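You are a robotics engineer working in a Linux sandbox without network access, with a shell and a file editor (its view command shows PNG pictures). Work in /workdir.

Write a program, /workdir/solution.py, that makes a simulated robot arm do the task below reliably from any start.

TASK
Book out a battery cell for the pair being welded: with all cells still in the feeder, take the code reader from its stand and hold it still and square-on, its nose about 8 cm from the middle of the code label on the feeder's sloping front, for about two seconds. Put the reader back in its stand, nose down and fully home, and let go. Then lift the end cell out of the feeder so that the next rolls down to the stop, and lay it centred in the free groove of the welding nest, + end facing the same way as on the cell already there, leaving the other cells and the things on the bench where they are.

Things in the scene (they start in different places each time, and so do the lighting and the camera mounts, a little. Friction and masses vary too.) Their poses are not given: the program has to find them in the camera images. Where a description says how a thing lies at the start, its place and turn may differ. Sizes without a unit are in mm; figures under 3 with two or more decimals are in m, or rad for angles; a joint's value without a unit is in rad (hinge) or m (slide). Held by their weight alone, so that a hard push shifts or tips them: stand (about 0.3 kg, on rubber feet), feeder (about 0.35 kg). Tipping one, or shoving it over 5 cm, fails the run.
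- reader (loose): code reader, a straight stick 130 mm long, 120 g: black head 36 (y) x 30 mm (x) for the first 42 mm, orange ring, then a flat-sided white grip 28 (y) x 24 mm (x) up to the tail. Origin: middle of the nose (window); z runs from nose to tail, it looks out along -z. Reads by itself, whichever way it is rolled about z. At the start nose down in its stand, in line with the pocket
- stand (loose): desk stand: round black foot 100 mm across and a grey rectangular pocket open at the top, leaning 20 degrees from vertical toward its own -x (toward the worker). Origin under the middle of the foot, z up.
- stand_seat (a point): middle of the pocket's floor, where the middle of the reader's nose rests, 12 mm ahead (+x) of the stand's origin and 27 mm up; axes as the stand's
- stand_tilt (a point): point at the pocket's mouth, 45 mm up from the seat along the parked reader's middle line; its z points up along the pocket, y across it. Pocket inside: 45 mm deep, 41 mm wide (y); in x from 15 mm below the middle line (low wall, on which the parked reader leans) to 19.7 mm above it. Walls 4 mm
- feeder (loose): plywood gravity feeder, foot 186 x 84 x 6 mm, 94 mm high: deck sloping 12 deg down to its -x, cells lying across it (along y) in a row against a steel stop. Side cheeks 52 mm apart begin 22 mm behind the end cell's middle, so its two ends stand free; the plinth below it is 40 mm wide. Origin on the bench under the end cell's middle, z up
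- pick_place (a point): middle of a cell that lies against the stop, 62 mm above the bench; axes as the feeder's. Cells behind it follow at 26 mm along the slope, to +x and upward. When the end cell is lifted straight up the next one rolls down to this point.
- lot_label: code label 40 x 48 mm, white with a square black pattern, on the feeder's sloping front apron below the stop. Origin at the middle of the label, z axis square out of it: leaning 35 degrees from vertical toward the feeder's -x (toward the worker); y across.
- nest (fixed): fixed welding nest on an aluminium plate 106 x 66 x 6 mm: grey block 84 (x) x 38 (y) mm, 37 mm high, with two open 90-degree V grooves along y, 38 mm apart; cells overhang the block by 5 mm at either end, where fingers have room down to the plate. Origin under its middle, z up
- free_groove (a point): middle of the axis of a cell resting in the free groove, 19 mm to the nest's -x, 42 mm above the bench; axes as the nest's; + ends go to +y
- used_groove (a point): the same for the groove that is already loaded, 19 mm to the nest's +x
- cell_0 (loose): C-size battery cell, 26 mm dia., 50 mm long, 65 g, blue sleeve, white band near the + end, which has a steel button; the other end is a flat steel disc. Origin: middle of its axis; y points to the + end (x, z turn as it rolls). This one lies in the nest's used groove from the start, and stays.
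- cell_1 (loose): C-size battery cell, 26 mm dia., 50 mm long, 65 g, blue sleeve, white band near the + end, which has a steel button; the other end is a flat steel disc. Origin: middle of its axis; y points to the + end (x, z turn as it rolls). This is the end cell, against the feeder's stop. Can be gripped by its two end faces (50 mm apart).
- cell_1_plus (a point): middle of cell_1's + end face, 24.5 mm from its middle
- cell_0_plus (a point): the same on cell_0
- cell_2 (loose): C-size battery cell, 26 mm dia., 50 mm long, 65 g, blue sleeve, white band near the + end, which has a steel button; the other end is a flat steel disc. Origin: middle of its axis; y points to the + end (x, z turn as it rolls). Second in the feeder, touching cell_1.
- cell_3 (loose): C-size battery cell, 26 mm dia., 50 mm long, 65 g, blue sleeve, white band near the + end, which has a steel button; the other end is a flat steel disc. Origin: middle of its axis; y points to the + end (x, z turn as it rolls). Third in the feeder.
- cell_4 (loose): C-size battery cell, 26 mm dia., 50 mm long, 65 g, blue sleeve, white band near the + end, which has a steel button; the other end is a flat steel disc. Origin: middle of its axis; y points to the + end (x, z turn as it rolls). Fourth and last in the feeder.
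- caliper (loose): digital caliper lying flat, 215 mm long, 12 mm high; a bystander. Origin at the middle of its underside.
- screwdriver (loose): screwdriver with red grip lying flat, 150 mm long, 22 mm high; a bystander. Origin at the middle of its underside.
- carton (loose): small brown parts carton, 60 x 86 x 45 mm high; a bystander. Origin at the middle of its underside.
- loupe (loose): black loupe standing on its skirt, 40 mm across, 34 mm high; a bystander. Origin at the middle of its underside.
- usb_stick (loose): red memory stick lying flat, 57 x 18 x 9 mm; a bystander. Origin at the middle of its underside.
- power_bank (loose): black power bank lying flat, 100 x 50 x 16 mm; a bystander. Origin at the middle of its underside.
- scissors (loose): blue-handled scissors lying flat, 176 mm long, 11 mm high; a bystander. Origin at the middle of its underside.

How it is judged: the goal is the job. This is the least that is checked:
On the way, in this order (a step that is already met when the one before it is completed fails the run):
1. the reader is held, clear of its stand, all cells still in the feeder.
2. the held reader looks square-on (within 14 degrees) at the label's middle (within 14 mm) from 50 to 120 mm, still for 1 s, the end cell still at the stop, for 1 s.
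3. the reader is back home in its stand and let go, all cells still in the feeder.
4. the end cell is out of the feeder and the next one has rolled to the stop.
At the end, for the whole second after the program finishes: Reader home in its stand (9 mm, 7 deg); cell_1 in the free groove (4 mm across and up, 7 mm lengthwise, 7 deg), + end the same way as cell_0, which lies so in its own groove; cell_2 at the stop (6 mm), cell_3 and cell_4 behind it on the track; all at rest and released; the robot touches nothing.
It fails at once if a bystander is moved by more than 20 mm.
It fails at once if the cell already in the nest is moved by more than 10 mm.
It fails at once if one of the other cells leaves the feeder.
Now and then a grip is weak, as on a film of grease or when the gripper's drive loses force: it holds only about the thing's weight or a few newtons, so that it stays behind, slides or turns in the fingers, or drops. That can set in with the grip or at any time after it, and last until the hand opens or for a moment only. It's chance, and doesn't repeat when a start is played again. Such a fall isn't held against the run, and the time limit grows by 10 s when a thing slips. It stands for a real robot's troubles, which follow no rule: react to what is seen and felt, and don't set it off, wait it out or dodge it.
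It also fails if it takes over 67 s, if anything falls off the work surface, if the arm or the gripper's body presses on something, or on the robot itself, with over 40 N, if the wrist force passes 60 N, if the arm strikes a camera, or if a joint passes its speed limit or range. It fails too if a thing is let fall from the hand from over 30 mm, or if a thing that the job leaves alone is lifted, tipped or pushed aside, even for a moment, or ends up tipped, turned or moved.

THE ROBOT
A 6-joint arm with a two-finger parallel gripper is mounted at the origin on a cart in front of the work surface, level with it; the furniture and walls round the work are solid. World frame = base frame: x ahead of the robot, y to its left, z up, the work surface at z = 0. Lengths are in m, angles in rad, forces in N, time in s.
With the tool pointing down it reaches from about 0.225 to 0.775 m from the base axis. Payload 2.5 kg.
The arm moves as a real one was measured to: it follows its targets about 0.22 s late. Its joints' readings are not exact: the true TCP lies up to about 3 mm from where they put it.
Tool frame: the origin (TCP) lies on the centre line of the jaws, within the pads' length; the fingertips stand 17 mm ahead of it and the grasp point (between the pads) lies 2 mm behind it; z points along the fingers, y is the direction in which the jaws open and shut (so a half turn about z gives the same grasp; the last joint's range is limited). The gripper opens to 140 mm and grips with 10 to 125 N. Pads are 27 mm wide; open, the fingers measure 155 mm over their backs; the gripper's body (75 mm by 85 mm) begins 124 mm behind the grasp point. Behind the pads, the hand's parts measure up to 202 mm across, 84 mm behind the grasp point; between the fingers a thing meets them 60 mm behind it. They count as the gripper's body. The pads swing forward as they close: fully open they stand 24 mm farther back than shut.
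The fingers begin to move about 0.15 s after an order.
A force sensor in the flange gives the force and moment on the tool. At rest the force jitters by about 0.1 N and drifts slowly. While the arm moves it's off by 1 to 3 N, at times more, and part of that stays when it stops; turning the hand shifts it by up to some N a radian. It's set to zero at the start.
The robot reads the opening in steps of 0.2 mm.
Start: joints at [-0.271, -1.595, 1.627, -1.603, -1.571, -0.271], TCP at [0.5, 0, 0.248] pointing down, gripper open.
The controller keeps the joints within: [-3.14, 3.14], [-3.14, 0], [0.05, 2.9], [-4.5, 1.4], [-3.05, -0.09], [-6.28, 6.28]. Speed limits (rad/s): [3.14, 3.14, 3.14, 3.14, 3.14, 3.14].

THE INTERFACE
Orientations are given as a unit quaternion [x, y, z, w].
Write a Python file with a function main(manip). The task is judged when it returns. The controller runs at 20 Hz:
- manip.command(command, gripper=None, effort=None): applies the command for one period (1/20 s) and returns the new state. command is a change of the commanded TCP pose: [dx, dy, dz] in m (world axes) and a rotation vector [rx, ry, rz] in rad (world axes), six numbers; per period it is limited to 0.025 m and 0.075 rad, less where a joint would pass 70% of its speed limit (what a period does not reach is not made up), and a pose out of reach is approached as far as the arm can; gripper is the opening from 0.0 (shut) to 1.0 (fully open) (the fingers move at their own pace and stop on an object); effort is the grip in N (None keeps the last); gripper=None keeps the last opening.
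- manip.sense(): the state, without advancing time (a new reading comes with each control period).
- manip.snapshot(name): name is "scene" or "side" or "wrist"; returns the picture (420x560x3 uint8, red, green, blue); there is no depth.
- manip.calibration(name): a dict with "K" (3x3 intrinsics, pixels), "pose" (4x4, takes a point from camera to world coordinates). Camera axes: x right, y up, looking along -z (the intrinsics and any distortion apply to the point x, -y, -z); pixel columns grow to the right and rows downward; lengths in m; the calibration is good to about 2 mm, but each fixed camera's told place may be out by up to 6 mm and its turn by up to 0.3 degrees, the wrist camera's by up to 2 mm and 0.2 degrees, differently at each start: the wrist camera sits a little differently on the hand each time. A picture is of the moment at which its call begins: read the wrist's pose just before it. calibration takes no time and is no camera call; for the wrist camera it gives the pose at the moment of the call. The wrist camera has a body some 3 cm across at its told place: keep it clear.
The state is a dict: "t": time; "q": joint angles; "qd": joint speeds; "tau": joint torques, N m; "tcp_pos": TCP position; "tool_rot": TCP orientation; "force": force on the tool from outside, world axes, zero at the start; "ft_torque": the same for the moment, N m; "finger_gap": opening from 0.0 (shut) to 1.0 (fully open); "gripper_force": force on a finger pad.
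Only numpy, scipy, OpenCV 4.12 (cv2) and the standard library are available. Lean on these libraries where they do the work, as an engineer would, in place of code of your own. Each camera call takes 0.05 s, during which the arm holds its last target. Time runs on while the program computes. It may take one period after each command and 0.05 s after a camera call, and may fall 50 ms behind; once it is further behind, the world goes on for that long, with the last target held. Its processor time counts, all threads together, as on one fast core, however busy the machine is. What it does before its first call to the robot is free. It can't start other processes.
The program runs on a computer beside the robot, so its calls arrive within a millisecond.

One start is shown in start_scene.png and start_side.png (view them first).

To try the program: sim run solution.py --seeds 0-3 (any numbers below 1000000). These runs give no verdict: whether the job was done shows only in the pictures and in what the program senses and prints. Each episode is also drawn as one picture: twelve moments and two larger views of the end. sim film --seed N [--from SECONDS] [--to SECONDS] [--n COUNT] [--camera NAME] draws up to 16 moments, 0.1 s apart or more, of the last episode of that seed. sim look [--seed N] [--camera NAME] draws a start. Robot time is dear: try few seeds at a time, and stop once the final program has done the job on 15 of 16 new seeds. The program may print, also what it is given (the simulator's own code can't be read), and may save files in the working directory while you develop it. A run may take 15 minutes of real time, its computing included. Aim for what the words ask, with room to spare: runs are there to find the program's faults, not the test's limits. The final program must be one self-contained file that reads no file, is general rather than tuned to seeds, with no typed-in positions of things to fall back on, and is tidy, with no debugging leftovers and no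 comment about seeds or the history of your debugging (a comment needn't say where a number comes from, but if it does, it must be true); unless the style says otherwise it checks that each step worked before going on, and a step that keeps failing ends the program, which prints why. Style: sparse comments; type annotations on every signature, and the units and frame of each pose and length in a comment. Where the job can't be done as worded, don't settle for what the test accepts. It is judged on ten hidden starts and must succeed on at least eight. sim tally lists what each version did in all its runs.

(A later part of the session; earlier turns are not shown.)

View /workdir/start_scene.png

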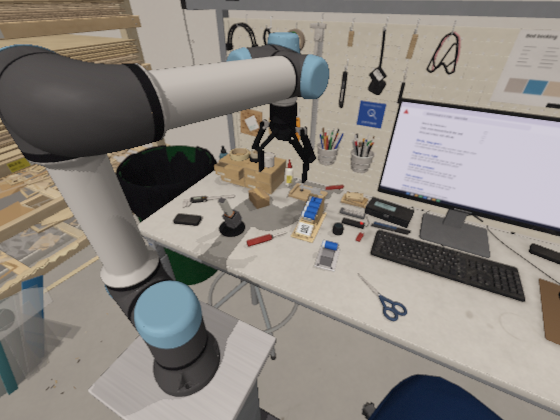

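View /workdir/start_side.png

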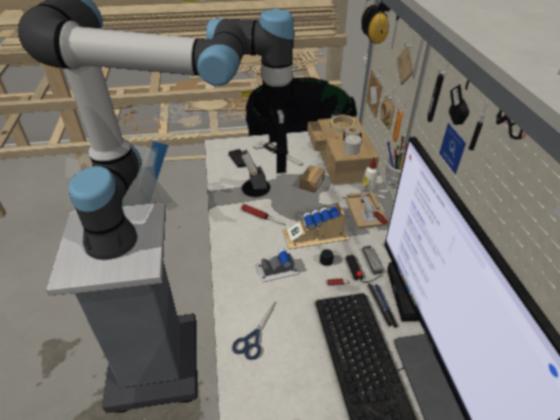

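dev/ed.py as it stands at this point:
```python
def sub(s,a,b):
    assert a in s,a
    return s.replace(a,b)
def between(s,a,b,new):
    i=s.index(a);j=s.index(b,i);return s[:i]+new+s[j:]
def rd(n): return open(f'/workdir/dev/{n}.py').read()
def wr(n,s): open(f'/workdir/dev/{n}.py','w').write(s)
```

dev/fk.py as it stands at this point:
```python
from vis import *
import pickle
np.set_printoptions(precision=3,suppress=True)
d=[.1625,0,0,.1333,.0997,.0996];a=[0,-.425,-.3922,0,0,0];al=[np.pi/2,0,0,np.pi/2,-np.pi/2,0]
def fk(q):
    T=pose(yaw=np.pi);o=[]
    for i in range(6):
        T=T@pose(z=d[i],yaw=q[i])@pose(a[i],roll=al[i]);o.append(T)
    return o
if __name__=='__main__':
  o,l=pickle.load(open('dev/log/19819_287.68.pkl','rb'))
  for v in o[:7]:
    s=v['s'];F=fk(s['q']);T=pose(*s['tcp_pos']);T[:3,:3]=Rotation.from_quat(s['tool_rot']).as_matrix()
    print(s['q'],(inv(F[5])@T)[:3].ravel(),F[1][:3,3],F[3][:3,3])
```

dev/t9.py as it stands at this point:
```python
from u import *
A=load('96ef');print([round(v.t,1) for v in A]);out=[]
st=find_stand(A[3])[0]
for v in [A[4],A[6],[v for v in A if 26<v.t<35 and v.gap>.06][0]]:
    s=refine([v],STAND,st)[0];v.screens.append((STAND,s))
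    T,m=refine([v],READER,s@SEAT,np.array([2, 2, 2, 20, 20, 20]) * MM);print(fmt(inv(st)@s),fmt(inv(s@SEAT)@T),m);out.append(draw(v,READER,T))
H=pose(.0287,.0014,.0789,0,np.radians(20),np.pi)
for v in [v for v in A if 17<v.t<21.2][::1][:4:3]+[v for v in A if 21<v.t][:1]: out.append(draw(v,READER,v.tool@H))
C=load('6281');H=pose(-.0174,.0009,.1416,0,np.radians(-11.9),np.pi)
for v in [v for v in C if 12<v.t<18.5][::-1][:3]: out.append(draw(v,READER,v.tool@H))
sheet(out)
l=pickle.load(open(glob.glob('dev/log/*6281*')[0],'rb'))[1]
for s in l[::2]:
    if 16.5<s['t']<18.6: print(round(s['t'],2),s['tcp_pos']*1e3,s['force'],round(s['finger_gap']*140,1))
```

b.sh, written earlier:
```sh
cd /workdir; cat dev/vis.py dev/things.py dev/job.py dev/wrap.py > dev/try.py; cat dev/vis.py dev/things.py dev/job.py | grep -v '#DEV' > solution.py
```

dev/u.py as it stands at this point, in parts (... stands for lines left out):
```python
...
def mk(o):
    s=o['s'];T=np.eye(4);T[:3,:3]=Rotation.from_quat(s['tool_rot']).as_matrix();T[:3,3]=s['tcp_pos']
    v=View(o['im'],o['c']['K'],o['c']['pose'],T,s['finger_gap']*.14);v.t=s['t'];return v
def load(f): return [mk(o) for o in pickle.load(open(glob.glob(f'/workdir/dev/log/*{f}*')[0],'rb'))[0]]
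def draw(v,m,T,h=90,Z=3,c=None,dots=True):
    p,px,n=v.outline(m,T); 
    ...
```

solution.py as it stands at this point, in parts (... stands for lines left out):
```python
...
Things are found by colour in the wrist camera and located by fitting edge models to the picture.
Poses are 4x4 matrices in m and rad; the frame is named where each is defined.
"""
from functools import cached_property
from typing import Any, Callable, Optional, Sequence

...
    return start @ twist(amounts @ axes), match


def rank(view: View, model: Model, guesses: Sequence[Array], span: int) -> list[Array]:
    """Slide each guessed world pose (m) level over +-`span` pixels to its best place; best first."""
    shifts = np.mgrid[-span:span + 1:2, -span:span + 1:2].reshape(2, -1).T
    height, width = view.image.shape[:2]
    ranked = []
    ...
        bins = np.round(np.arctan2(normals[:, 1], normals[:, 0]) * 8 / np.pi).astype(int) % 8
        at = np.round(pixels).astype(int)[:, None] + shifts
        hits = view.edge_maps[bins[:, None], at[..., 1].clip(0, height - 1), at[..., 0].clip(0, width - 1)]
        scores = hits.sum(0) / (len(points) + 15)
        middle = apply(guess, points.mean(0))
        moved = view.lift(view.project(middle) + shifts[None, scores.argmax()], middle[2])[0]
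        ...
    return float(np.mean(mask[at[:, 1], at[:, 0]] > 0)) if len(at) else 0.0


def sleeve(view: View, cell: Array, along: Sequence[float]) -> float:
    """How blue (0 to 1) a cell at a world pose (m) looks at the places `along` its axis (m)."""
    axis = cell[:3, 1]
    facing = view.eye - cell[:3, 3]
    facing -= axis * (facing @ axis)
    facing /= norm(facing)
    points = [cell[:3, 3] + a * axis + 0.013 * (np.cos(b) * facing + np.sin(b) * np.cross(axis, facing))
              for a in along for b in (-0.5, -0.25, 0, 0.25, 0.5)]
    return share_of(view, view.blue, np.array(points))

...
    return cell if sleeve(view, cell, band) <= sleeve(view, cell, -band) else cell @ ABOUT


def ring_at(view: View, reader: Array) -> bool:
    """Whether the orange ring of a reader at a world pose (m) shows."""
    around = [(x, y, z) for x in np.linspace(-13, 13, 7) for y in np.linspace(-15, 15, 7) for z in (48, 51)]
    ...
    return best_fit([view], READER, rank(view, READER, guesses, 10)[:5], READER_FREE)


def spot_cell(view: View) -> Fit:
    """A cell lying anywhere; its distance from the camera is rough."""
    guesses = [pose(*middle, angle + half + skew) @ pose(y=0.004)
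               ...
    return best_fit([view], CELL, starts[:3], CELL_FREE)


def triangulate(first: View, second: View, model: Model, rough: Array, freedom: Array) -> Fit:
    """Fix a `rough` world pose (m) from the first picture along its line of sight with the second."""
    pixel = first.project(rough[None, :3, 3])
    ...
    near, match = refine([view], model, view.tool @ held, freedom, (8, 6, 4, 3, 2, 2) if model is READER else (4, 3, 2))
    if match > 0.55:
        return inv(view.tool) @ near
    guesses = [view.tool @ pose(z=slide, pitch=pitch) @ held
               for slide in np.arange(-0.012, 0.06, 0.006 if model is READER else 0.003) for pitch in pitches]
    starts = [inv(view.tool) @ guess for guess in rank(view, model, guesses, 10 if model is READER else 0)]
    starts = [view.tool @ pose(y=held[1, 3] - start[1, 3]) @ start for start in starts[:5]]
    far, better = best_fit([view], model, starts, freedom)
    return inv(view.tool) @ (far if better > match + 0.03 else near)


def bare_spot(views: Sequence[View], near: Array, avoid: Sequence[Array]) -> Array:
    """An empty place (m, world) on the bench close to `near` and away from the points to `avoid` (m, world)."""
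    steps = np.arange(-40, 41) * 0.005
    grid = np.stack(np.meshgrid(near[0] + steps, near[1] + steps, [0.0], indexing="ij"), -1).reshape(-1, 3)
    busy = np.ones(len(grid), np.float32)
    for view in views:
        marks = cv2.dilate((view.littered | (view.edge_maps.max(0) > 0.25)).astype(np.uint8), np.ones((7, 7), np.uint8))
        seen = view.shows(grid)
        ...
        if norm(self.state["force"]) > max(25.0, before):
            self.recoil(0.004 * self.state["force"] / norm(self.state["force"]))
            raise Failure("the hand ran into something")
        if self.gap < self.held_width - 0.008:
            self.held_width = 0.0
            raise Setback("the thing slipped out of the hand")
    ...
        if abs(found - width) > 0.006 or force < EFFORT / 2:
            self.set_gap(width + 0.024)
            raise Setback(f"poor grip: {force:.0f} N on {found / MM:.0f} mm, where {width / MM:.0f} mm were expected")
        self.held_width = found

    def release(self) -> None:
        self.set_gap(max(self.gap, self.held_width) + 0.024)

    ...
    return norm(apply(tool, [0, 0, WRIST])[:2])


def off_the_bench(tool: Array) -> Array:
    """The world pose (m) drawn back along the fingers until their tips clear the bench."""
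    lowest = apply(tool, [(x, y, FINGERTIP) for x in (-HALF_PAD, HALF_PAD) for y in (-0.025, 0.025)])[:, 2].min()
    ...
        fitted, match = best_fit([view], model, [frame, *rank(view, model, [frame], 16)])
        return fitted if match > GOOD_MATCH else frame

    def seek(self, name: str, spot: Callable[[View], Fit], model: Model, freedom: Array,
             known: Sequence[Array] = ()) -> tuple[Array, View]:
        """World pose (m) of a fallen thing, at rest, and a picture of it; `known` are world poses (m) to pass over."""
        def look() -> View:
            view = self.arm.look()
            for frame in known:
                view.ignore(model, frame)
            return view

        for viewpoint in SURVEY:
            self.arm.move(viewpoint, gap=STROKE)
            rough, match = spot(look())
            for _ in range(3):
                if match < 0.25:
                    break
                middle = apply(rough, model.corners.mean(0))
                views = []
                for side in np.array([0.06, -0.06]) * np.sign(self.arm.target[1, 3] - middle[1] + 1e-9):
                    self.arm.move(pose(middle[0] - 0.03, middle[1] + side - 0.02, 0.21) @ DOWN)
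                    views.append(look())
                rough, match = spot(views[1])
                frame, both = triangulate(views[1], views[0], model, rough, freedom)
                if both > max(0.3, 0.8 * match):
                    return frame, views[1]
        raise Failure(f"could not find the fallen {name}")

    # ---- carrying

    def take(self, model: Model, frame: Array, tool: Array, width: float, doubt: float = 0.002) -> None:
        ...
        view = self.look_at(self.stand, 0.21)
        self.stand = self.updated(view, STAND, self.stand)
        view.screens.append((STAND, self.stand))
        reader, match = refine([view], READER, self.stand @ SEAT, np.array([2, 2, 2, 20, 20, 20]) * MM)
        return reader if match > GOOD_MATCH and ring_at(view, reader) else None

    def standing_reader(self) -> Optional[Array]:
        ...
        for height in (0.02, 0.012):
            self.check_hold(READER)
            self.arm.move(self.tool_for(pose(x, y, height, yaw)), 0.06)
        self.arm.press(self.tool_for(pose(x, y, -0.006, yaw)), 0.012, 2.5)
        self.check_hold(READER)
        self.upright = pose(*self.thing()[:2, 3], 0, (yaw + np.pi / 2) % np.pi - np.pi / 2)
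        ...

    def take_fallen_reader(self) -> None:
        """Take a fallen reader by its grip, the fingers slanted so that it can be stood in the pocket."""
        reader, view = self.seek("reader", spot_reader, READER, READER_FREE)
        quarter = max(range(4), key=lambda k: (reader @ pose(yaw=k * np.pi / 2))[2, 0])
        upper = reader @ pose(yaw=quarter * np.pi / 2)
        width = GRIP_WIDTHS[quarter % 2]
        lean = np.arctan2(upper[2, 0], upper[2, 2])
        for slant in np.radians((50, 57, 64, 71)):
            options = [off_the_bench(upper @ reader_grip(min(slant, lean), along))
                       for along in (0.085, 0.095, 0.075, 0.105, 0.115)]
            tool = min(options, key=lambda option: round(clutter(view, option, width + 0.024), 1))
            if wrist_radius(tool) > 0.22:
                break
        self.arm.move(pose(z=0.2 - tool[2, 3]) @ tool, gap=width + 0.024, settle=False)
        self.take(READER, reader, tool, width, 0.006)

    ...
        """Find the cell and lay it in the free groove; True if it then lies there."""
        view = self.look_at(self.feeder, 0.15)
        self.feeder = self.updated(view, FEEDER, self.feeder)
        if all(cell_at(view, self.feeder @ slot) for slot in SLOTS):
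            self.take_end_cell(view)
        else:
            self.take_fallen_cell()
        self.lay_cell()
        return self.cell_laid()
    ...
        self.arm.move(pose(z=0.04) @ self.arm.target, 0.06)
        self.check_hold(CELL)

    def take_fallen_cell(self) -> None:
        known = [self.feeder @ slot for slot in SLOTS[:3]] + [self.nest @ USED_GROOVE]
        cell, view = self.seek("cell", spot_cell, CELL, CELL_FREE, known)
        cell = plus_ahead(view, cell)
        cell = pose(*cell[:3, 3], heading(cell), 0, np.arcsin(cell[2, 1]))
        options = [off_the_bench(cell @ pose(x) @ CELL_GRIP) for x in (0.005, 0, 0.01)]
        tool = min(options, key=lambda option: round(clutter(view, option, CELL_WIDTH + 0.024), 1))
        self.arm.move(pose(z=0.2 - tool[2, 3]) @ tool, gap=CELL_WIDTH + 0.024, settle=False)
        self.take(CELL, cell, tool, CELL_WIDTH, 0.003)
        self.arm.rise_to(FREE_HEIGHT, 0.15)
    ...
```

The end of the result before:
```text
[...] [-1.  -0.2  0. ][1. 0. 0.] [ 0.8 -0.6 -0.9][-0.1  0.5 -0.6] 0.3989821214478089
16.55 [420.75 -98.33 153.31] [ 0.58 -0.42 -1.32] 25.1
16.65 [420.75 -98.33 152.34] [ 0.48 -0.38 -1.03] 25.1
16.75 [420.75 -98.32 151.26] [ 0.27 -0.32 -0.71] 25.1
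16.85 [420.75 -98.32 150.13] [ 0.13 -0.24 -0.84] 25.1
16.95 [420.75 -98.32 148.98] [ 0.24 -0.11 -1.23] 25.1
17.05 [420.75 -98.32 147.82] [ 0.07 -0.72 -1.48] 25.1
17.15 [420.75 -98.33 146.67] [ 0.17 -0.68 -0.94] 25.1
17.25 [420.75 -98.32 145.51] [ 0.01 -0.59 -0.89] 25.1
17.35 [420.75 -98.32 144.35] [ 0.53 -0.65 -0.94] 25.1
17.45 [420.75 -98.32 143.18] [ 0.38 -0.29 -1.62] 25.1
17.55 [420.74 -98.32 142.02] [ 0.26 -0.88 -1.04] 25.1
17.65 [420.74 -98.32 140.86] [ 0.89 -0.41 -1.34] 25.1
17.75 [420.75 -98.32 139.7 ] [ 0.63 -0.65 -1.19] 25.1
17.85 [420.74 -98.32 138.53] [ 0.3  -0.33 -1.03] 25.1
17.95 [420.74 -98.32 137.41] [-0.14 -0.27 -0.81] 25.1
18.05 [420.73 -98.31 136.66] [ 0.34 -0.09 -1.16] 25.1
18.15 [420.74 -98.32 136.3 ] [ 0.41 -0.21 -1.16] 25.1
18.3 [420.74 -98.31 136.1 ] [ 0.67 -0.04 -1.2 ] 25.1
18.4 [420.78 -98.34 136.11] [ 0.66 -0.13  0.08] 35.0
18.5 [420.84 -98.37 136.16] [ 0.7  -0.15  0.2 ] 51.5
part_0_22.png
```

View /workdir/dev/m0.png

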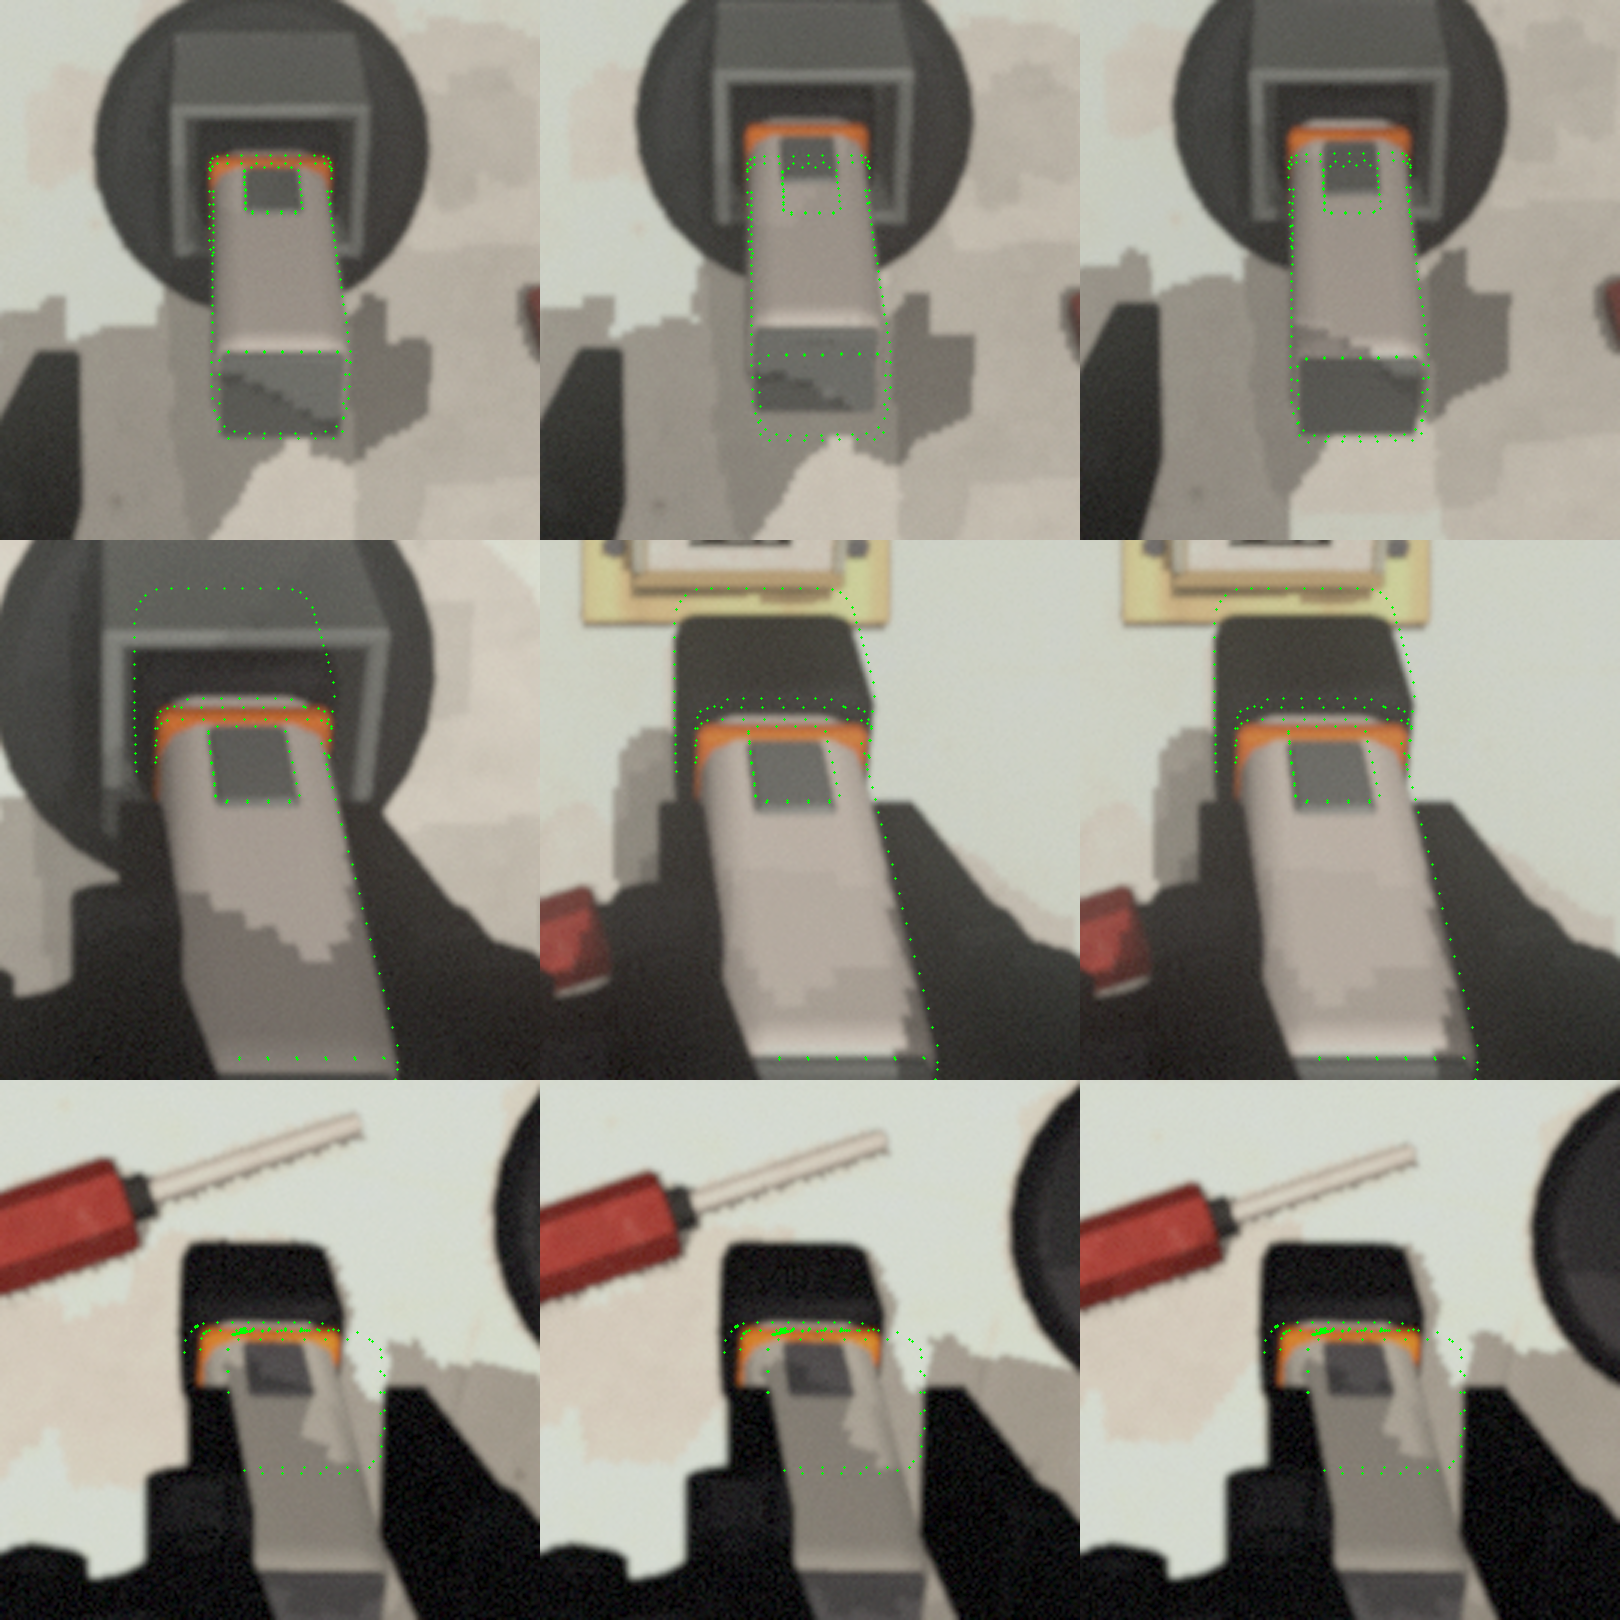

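```bash
cd /workdir/dev; python3 - <<'E'
from ed import *
s=rd('vis')
s=sub(s,'''span: int) -> list[Array]:
    """Slide each guessed world pose (m) level over +-`span` pixels to its best place; best first."""
    shifts = np.mgrid[-span:span + 1:2, -span:span + 1:2].reshape(2, -1).T''','''span: int, across: int = 99) -> list[Array]:
    """Slide each world pose (m) level to its best place within `span` pixels (`across` sideways); best first."""
    across = min(span, across)
    shifts = np.mgrid[-across:across + 1:2, -span:span + 1:2].reshape(2, -1).T''')
s=sub(s,'(len(points) + 15)','(len(points) + 40)')
wr('vis',s)

t=rd('things')
t=sub(t,'for b in (-0.5, -0.25, 0, 0.25, 0.5)]','for b in np.linspace(-spread, spread, 5)]')
t=sub(t,'along: Sequence[float]) -> float:\n    """How blue (0 to 1) a cell at a world pose (m) looks at the places `along` its axis (m)."""','along: Sequence[float], spread: float = 0.5) -> float:\n    """How blue (0 to 1) a cell at a world pose (m) looks `along` its axis (m), `spread` (rad) to either side."""')
t=sub(t,'''def ring_at(''','''def whole_cell_at(view: View, cell: Array) -> bool:
    """Whether a world pose (m) shows a cell's full blue width and its white band."""
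    return (sleeve(view, cell, (-0.018, -0.01, 0, 0.01), 0.85) > 0.85
            and sleeve(view, cell, (0.018, 0.019, 0.02)) < 0.4)


def ring_at(''')
t=between(t,'def spot_cell','def triangulate','''def spot_cell(view: View, known: Sequence[Array], perches: Sequence[Array]) -> Fit:
    """A cell other than those at the `known` world poses (m), lying free or near one of the `perches`."""
    others = view.blue.copy()
    for cell in known:
        others &= ~view.cover(CELL, cell)
    guesses = [pose(*middle, angle + half + skew) @ pose(y=0.004)
               for height in (0.013, 0.06) for middle, area, angle in blobs(view, others, height)[:4]
               if 350 < area < 1800 for half in (-np.pi / 2, np.pi / 2) for skew in np.arange(-3, 4) * 0.1]
    perched = [perch @ pose(y=y, yaw=half + skew) for perch in perches for y in (-0.016, 0, 0.016)
               for half in (0, np.pi) for skew in np.arange(-3, 4) * 0.12]
    taken = view.project(np.array(known)[:, :3, 3])
    least = 0.007 * view.intrinsics[0, 0] / view.eye[2]  # pixels

    def new(cell: Array) -> bool:
        return np.linalg.norm(taken - view.project(cell[:3, 3]), axis=1).min() > least

    starts = [start for group in (guesses, perched)
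              for start in [cell for cell in rank(view, CELL, group, 12) if new(cell)][:4]]
    fits = [refine([view], CELL, start, CELL_FREE) for start in starts]
    return max((fit for fit in fits if new(fit[0]) and whole_cell_at(view, fit[0])),
               key=lambda fit: fit[1], default=(np.eye(4), 0.0))


''')
t=between(t,'    guesses = [view.tool @ pose(z=slide','def bare_spot','''    guesses = [view.tool @ pose(z=slide, pitch=pitch) @ held
               for slide in np.arange(-0.012, 0.06, 0.008 if model is READER else 0.003) for pitch in pitches]
    starts = [inv(view.tool) @ guess for guess in rank(view, model, guesses, 48 if model is READER else 0, 4)]
    fits = [refine([view], model, view.tool @ pose(y=held[1, 3] - start[1, 3]) @ start, freedom) for start in starts[:5]]

    def merit(fit: Fit) -> float:
        count = len(view.outline(model, fit[0])[0])
        return fit[1] * count / (count + 60)

    show('refit',*[(inv(view.tool)@f,m) for f,m in fits])#DEV
    return inv(view.tool) @ max([(near, match + 0.03), *fits], key=merit)[0]


''')
wr('things',t)

j=rd('job')
j=sub(j,'self.held_width - 0.008','self.held_width - 0.0065')
j=sub(j,'''        self.held_width = found
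''','''        self.held_width = found
        self.step(self.target, found - 0.008)  # short of shut, so that the fingers do not swipe at a thing that drops
''')
j=sub(j,'''def off_the_bench''','''def folded(tool: Array) -> bool:
    """Whether a world pose (m) of the TCP brings the wrist too close to the shoulder."""
    wrist = apply(tool, [0, 0, WRIST])
    if norm(wrist[:2]) < 0.18:
        return True
    swing = np.arctan2(wrist[1], wrist[0]) - np.arcsin(0.133 / norm(wrist[:2]))
    sideways = np.array([-np.sin(swing), np.cos(swing), 0])  # normal of the arm's plane, 0.133 m from the wrist
    link = np.cross(sideways, tool[:3, 2])
    forearm_end = wrist + 0.1 * link / norm(link) - 0.133 * sideways
    return norm(forearm_end - [0, 0, 0.1625]) < 0.17


def off_the_bench''')
j=between(j,'    def seek(','    # ---- carrying','''    def seek(self, name: str, spot: Callable[[View], Fit], model: Model, freedom: Array,
             first: View) -> tuple[Array, View]:
        """World pose (m) of a fallen thing at rest and a picture of it, trying the `first` picture before others."""
        for viewpoint in [None, *SURVEY]:
            if viewpoint is not None:
                self.arm.move(viewpoint, gap=STROKE)
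            rough, match = spot(first if viewpoint is None else self.arm.look())
            show('spot',(rough,match))#DEV
            for _ in range(3):
                middle = apply(rough, model.corners.mean(0))
                if match < 0.33 or not 0.24 < norm(middle[:2]) < 0.7:
                    break
                self.arm.rise_to(FREE_HEIGHT)
                views = []
                for side in np.array([0.06, -0.06]) * np.sign(self.arm.target[1, 3] - middle[1] + 1e-9):
                    self.arm.move(pose(max(middle[0] - 0.03, 0.28), middle[1] + side - 0.02, 0.21) @ DOWN, gap=0.11)
                    views.append(self.arm.look())
                rough, match = spot(views[1])
                frame, both = triangulate(views[1], views[0], model, rough, freedom)
                show('tri',(rough,match),(frame,both))#DEV
                if both > max(0.33, 0.8 * match) and norm((apply(frame, model.corners.mean(0)) - middle)[:2]) < 0.08:
                    return frame, views[1]
        raise Failure(f"could not find the fallen {name} within reach")

''')
j=sub(j,'self.seek("reader", spot_reader, READER, READER_FREE)','self.seek("reader", spot_reader, READER, READER_FREE, self.arm.look())')
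j=between(j,'        for slant in np.radians((50','        self.arm.move(pose(z=0.2 -','''        for slant in np.radians(np.arange(50, 91, 5)):
            options = [off_the_bench(upper @ reader_grip(min(slant, lean), along))
                       for along in (0.085, 0.075, 0.095, 0.105, 0.115)]
            options.sort(key=lambda option: round(clutter(view, option, width + 0.024), 1))
            tool = options[0]
            if not folded(tool) and not folded(pose(z=0.18) @ tool):
                break
        else:
            raise Failure("the fallen reader lies too close to the robot")
''')
j=sub(j,'''        reader, match = refine([view], READER, self.stand @ SEAT, np.array([2, 2, 2, 20, 20, 20]) * MM)
''','''        leaning = [self.stand @ SEAT @ pose(z=POCKET, pitch=-pitch) @ pose(z=-POCKET) for pitch in (0, 0.04, 0.08)]
        reader, match = best_fit([view], READER, leaning, np.array([2, 2, 2, 20, 20, 20]) * MM)
''')
j=sub(j,'pose(x, y, -0.006, yaw)','pose(x, y, -0.012, yaw)')
j=sub(j,'''        if all(cell_at(view, self.feeder @ slot) for slot in SLOTS):
            self.take_end_cell(view)
        else:
            self.take_fallen_cell()''','''        if all(cell_at(view, self.feeder @ slot) for slot in SLOTS):
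            self.take_end_cell(view)
        else:
            self.take_fallen_cell(view)''')
j=sub(j,'take_fallen_cell(self)','take_fallen_cell(self, first: View)')
j=sub(j,'''        cell, view = self.seek("cell", spot_cell, CELL, CELL_FREE, known)
        cell = plus_ahead(view, cell)
''','''        perches = [self.feeder @ slot @ pose(0.008, 0, 0.025) for slot in SLOTS[:2]]
        cell, view = self.seek("cell", partial(spot_cell, known=known, perches=perches), CELL, CELL_FREE, first)
''')
j=sub(j,'''        self.arm.move(pose(z=0.2 - tool[2, 3]) @ tool, gap=CELL''','''        if folded(tool):
            raise Failure("the fallen cell lies too close to the robot")
        self.arm.move(pose(z=0.2 - tool[2, 3]) @ tool, gap=CELL''')
wr('job',j)
s=rd('vis');s=sub(s,'import cached_property','import cached_property, partial');wr('vis',s)
E
sh b.sh; cd ..; cat > dev/t9.py <<'E'
from u import *
import time
H=pose(.0287,.0016,.0791,0,np.radians(20),np.pi);out=[]
for f,t0,t1 in(('6281',12.3,12.7),('635b',12.3,12.7),('2f23',13.85,14.0),('5ab1',13.6,13.8)):
  for v in load(f):
    if t0<v.t<t1: t=time.time();h=refit_held(v,READER,H);print('=>',fmt(h),time.time()-t);out.append(draw(v,READER,v.tool@h,h=135,Z=2))
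V=load('b07c');fe=find_feeder(V[2])[0];ne=find_nest(V[1])[0]
known=[fe@s for s in SLOTS[:3]]+[ne@USED_GROOVE];per=[fe@s@pose(0.008,0,.025) for s in SLOTS[:2]]
for i in(31,32,33,34):
    t=time.time();T,m=spot_cell(V[i],known,per);print(fmt(inv(fe)@T),m,time.time()-t);out.append(draw(V[i],CELL,T))
T,m=triangulate(V[34],V[33],CELL,T,CELL_FREE);print(fmt(inv(fe)@T),m)
V=load('f10d');fe=find_feeder(V[2])[0];ne=find_nest(V[1])[0]
known=[fe@s for s in SLOTS[:3]]+[ne@USED_GROOVE];per=[fe@s@pose(0.008,0,.025) for s in SLOTS[:2]]
for v in V:
    if 42<v.t<50: T,m=spot_cell(v,known,per);print(round(v.t,1),fmt(T),m)
sheet(out,4)
from fk import fk
for f in('2f23','6281','5ab1'):
  for s in pickle.load(open(glob.glob(f'dev/log/*{f}*')[0],'rb'))[1][::6]:
    if s['q'][2]>2.62:
        T=pose(*s['tcp_pos']);T[:3,:3]=Rotation.from_quat(s['tool_rot']).as_matrix();print(round(s['q'][2],2),folded(T),end='; ')
E
OMP_NUM_THREADS=1 python3 dev/t9.py
```

View /workdir/dev/m0.png

```text
near [27.3 -0.2 82.9][  0.   21.8 180. ] 0.22
refit [  8.1   0.2 129.6][   0.    14.4 -180. ] 0.57 [  8.3   0.1 127.3][   0.    14.1 -180. ] 0.57 [  8.    0.3 130.9][   0.    14.6 -180. ] 0.57 [  8.1   0.3 130.4][   0.    14.6 -180. ] 0.57 [  9.7  -0.2 113.2][ -0.   12.3 180. ] 0.40
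=> [  8.1   0.2 129.6][   0.    14.4 -180. ] 0.522172212600708
near [27.5 -0.3 82.5][  0.   21.8 180. ] 0.24
refit [ 11.6   0.2 126.2][   0.    15.4 -179.9] 0.59 [ 11.7   0.  124.4][   0.    15.1 -180. ] 0.60 [ 11.6   0.1 125.4][   0.    15.2 -180. ] 0.60 [ 11.6   0.2 126.4][   0.    15.4 -179.9] 0.59 [ 12.1  -0.1 120.9][   0.    14.7 -180. ] 0.53
=> [ 11.6   0.1 125.4][   0.    15.2 -180. ] 0.4863615036010742
near [26.6  0.7 88.4][ -0.   21.2 180. ] 0.28
refit [ 17.8   1.1 111.8][  0.   18.8 180. ] 0.48 [ 19.7   1.5 116.1][   0.    21.5 -180. ] 0.48 [ 17.8   1.1 112.7][   0.   19. -180.] 0.49 [ 17.4   1.4 116.3][   0.   19. -180.] 0.49 [ 18.3   1.  106.7][   0.    18.7 -180. ] 0.42
=> [ 17.4   1.4 116.3][   0.   19. -180.] 0.48672056198120117
near [19.1  0.7 83. ][ -0.   15.  179.9] 0.66
=> [19.1  0.7 83. ][ -0.   15.  179.9] 0.021092891693115234
[ 12.7 -23.8  81.4][ 5.9  0.  -0.1] 0.6374237234098482 0.22776246070861816
[ 14.5 -25.4  72.3][ 4.8 -0.1 -3.7] 0.5798119756924045 0.2379167079925537
[ 12.7 -24.4  79.2][ 6.4  0.1 -1.4] 0.6255166447345817 0.23775625228881836
[ 13.  -23.   87.3][ 5.3 -0.3  5.6] 0.5648774516080746 0.2588164806365967
[ 12.9 -22.4  85.1][ 5.  -0.2  5.7] 0.6094817978445997
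43.9 [551.8 -62.9  67.3][176.3  -0.   -0.5] 0.5338428870966895
45.5 [ 369.8 -202.2   11.5][-70.2   0.    1.3] 0.6607525200277375
47.1 [ 371.1 -201.7   14.9][-71.5  -0.    0.6] 0.6712535239062867
48.1 [ 371.1 -202.2   16.9][-71.2   0.1   1.4] 0.7027877350860547
2.68 True; 2.74 True; 2.75 True; 2.77 True; 2.79 True; 2.82 True; 2.68 False; 2.69 False; 2.7 False; 2.72 False; 2.75 True; 2.77 True; 2.77 True; 2.77 True; 2.77 True; 2.75 True; 2.68 False; 2.68 False; 2.7 False; 2.71 False; 2.74 True; 2.76 True; 2.78 True; 2.79 True; 2.79 True; 2.79 True; 2.79 True; 2.79 True; 2.76 True;
```

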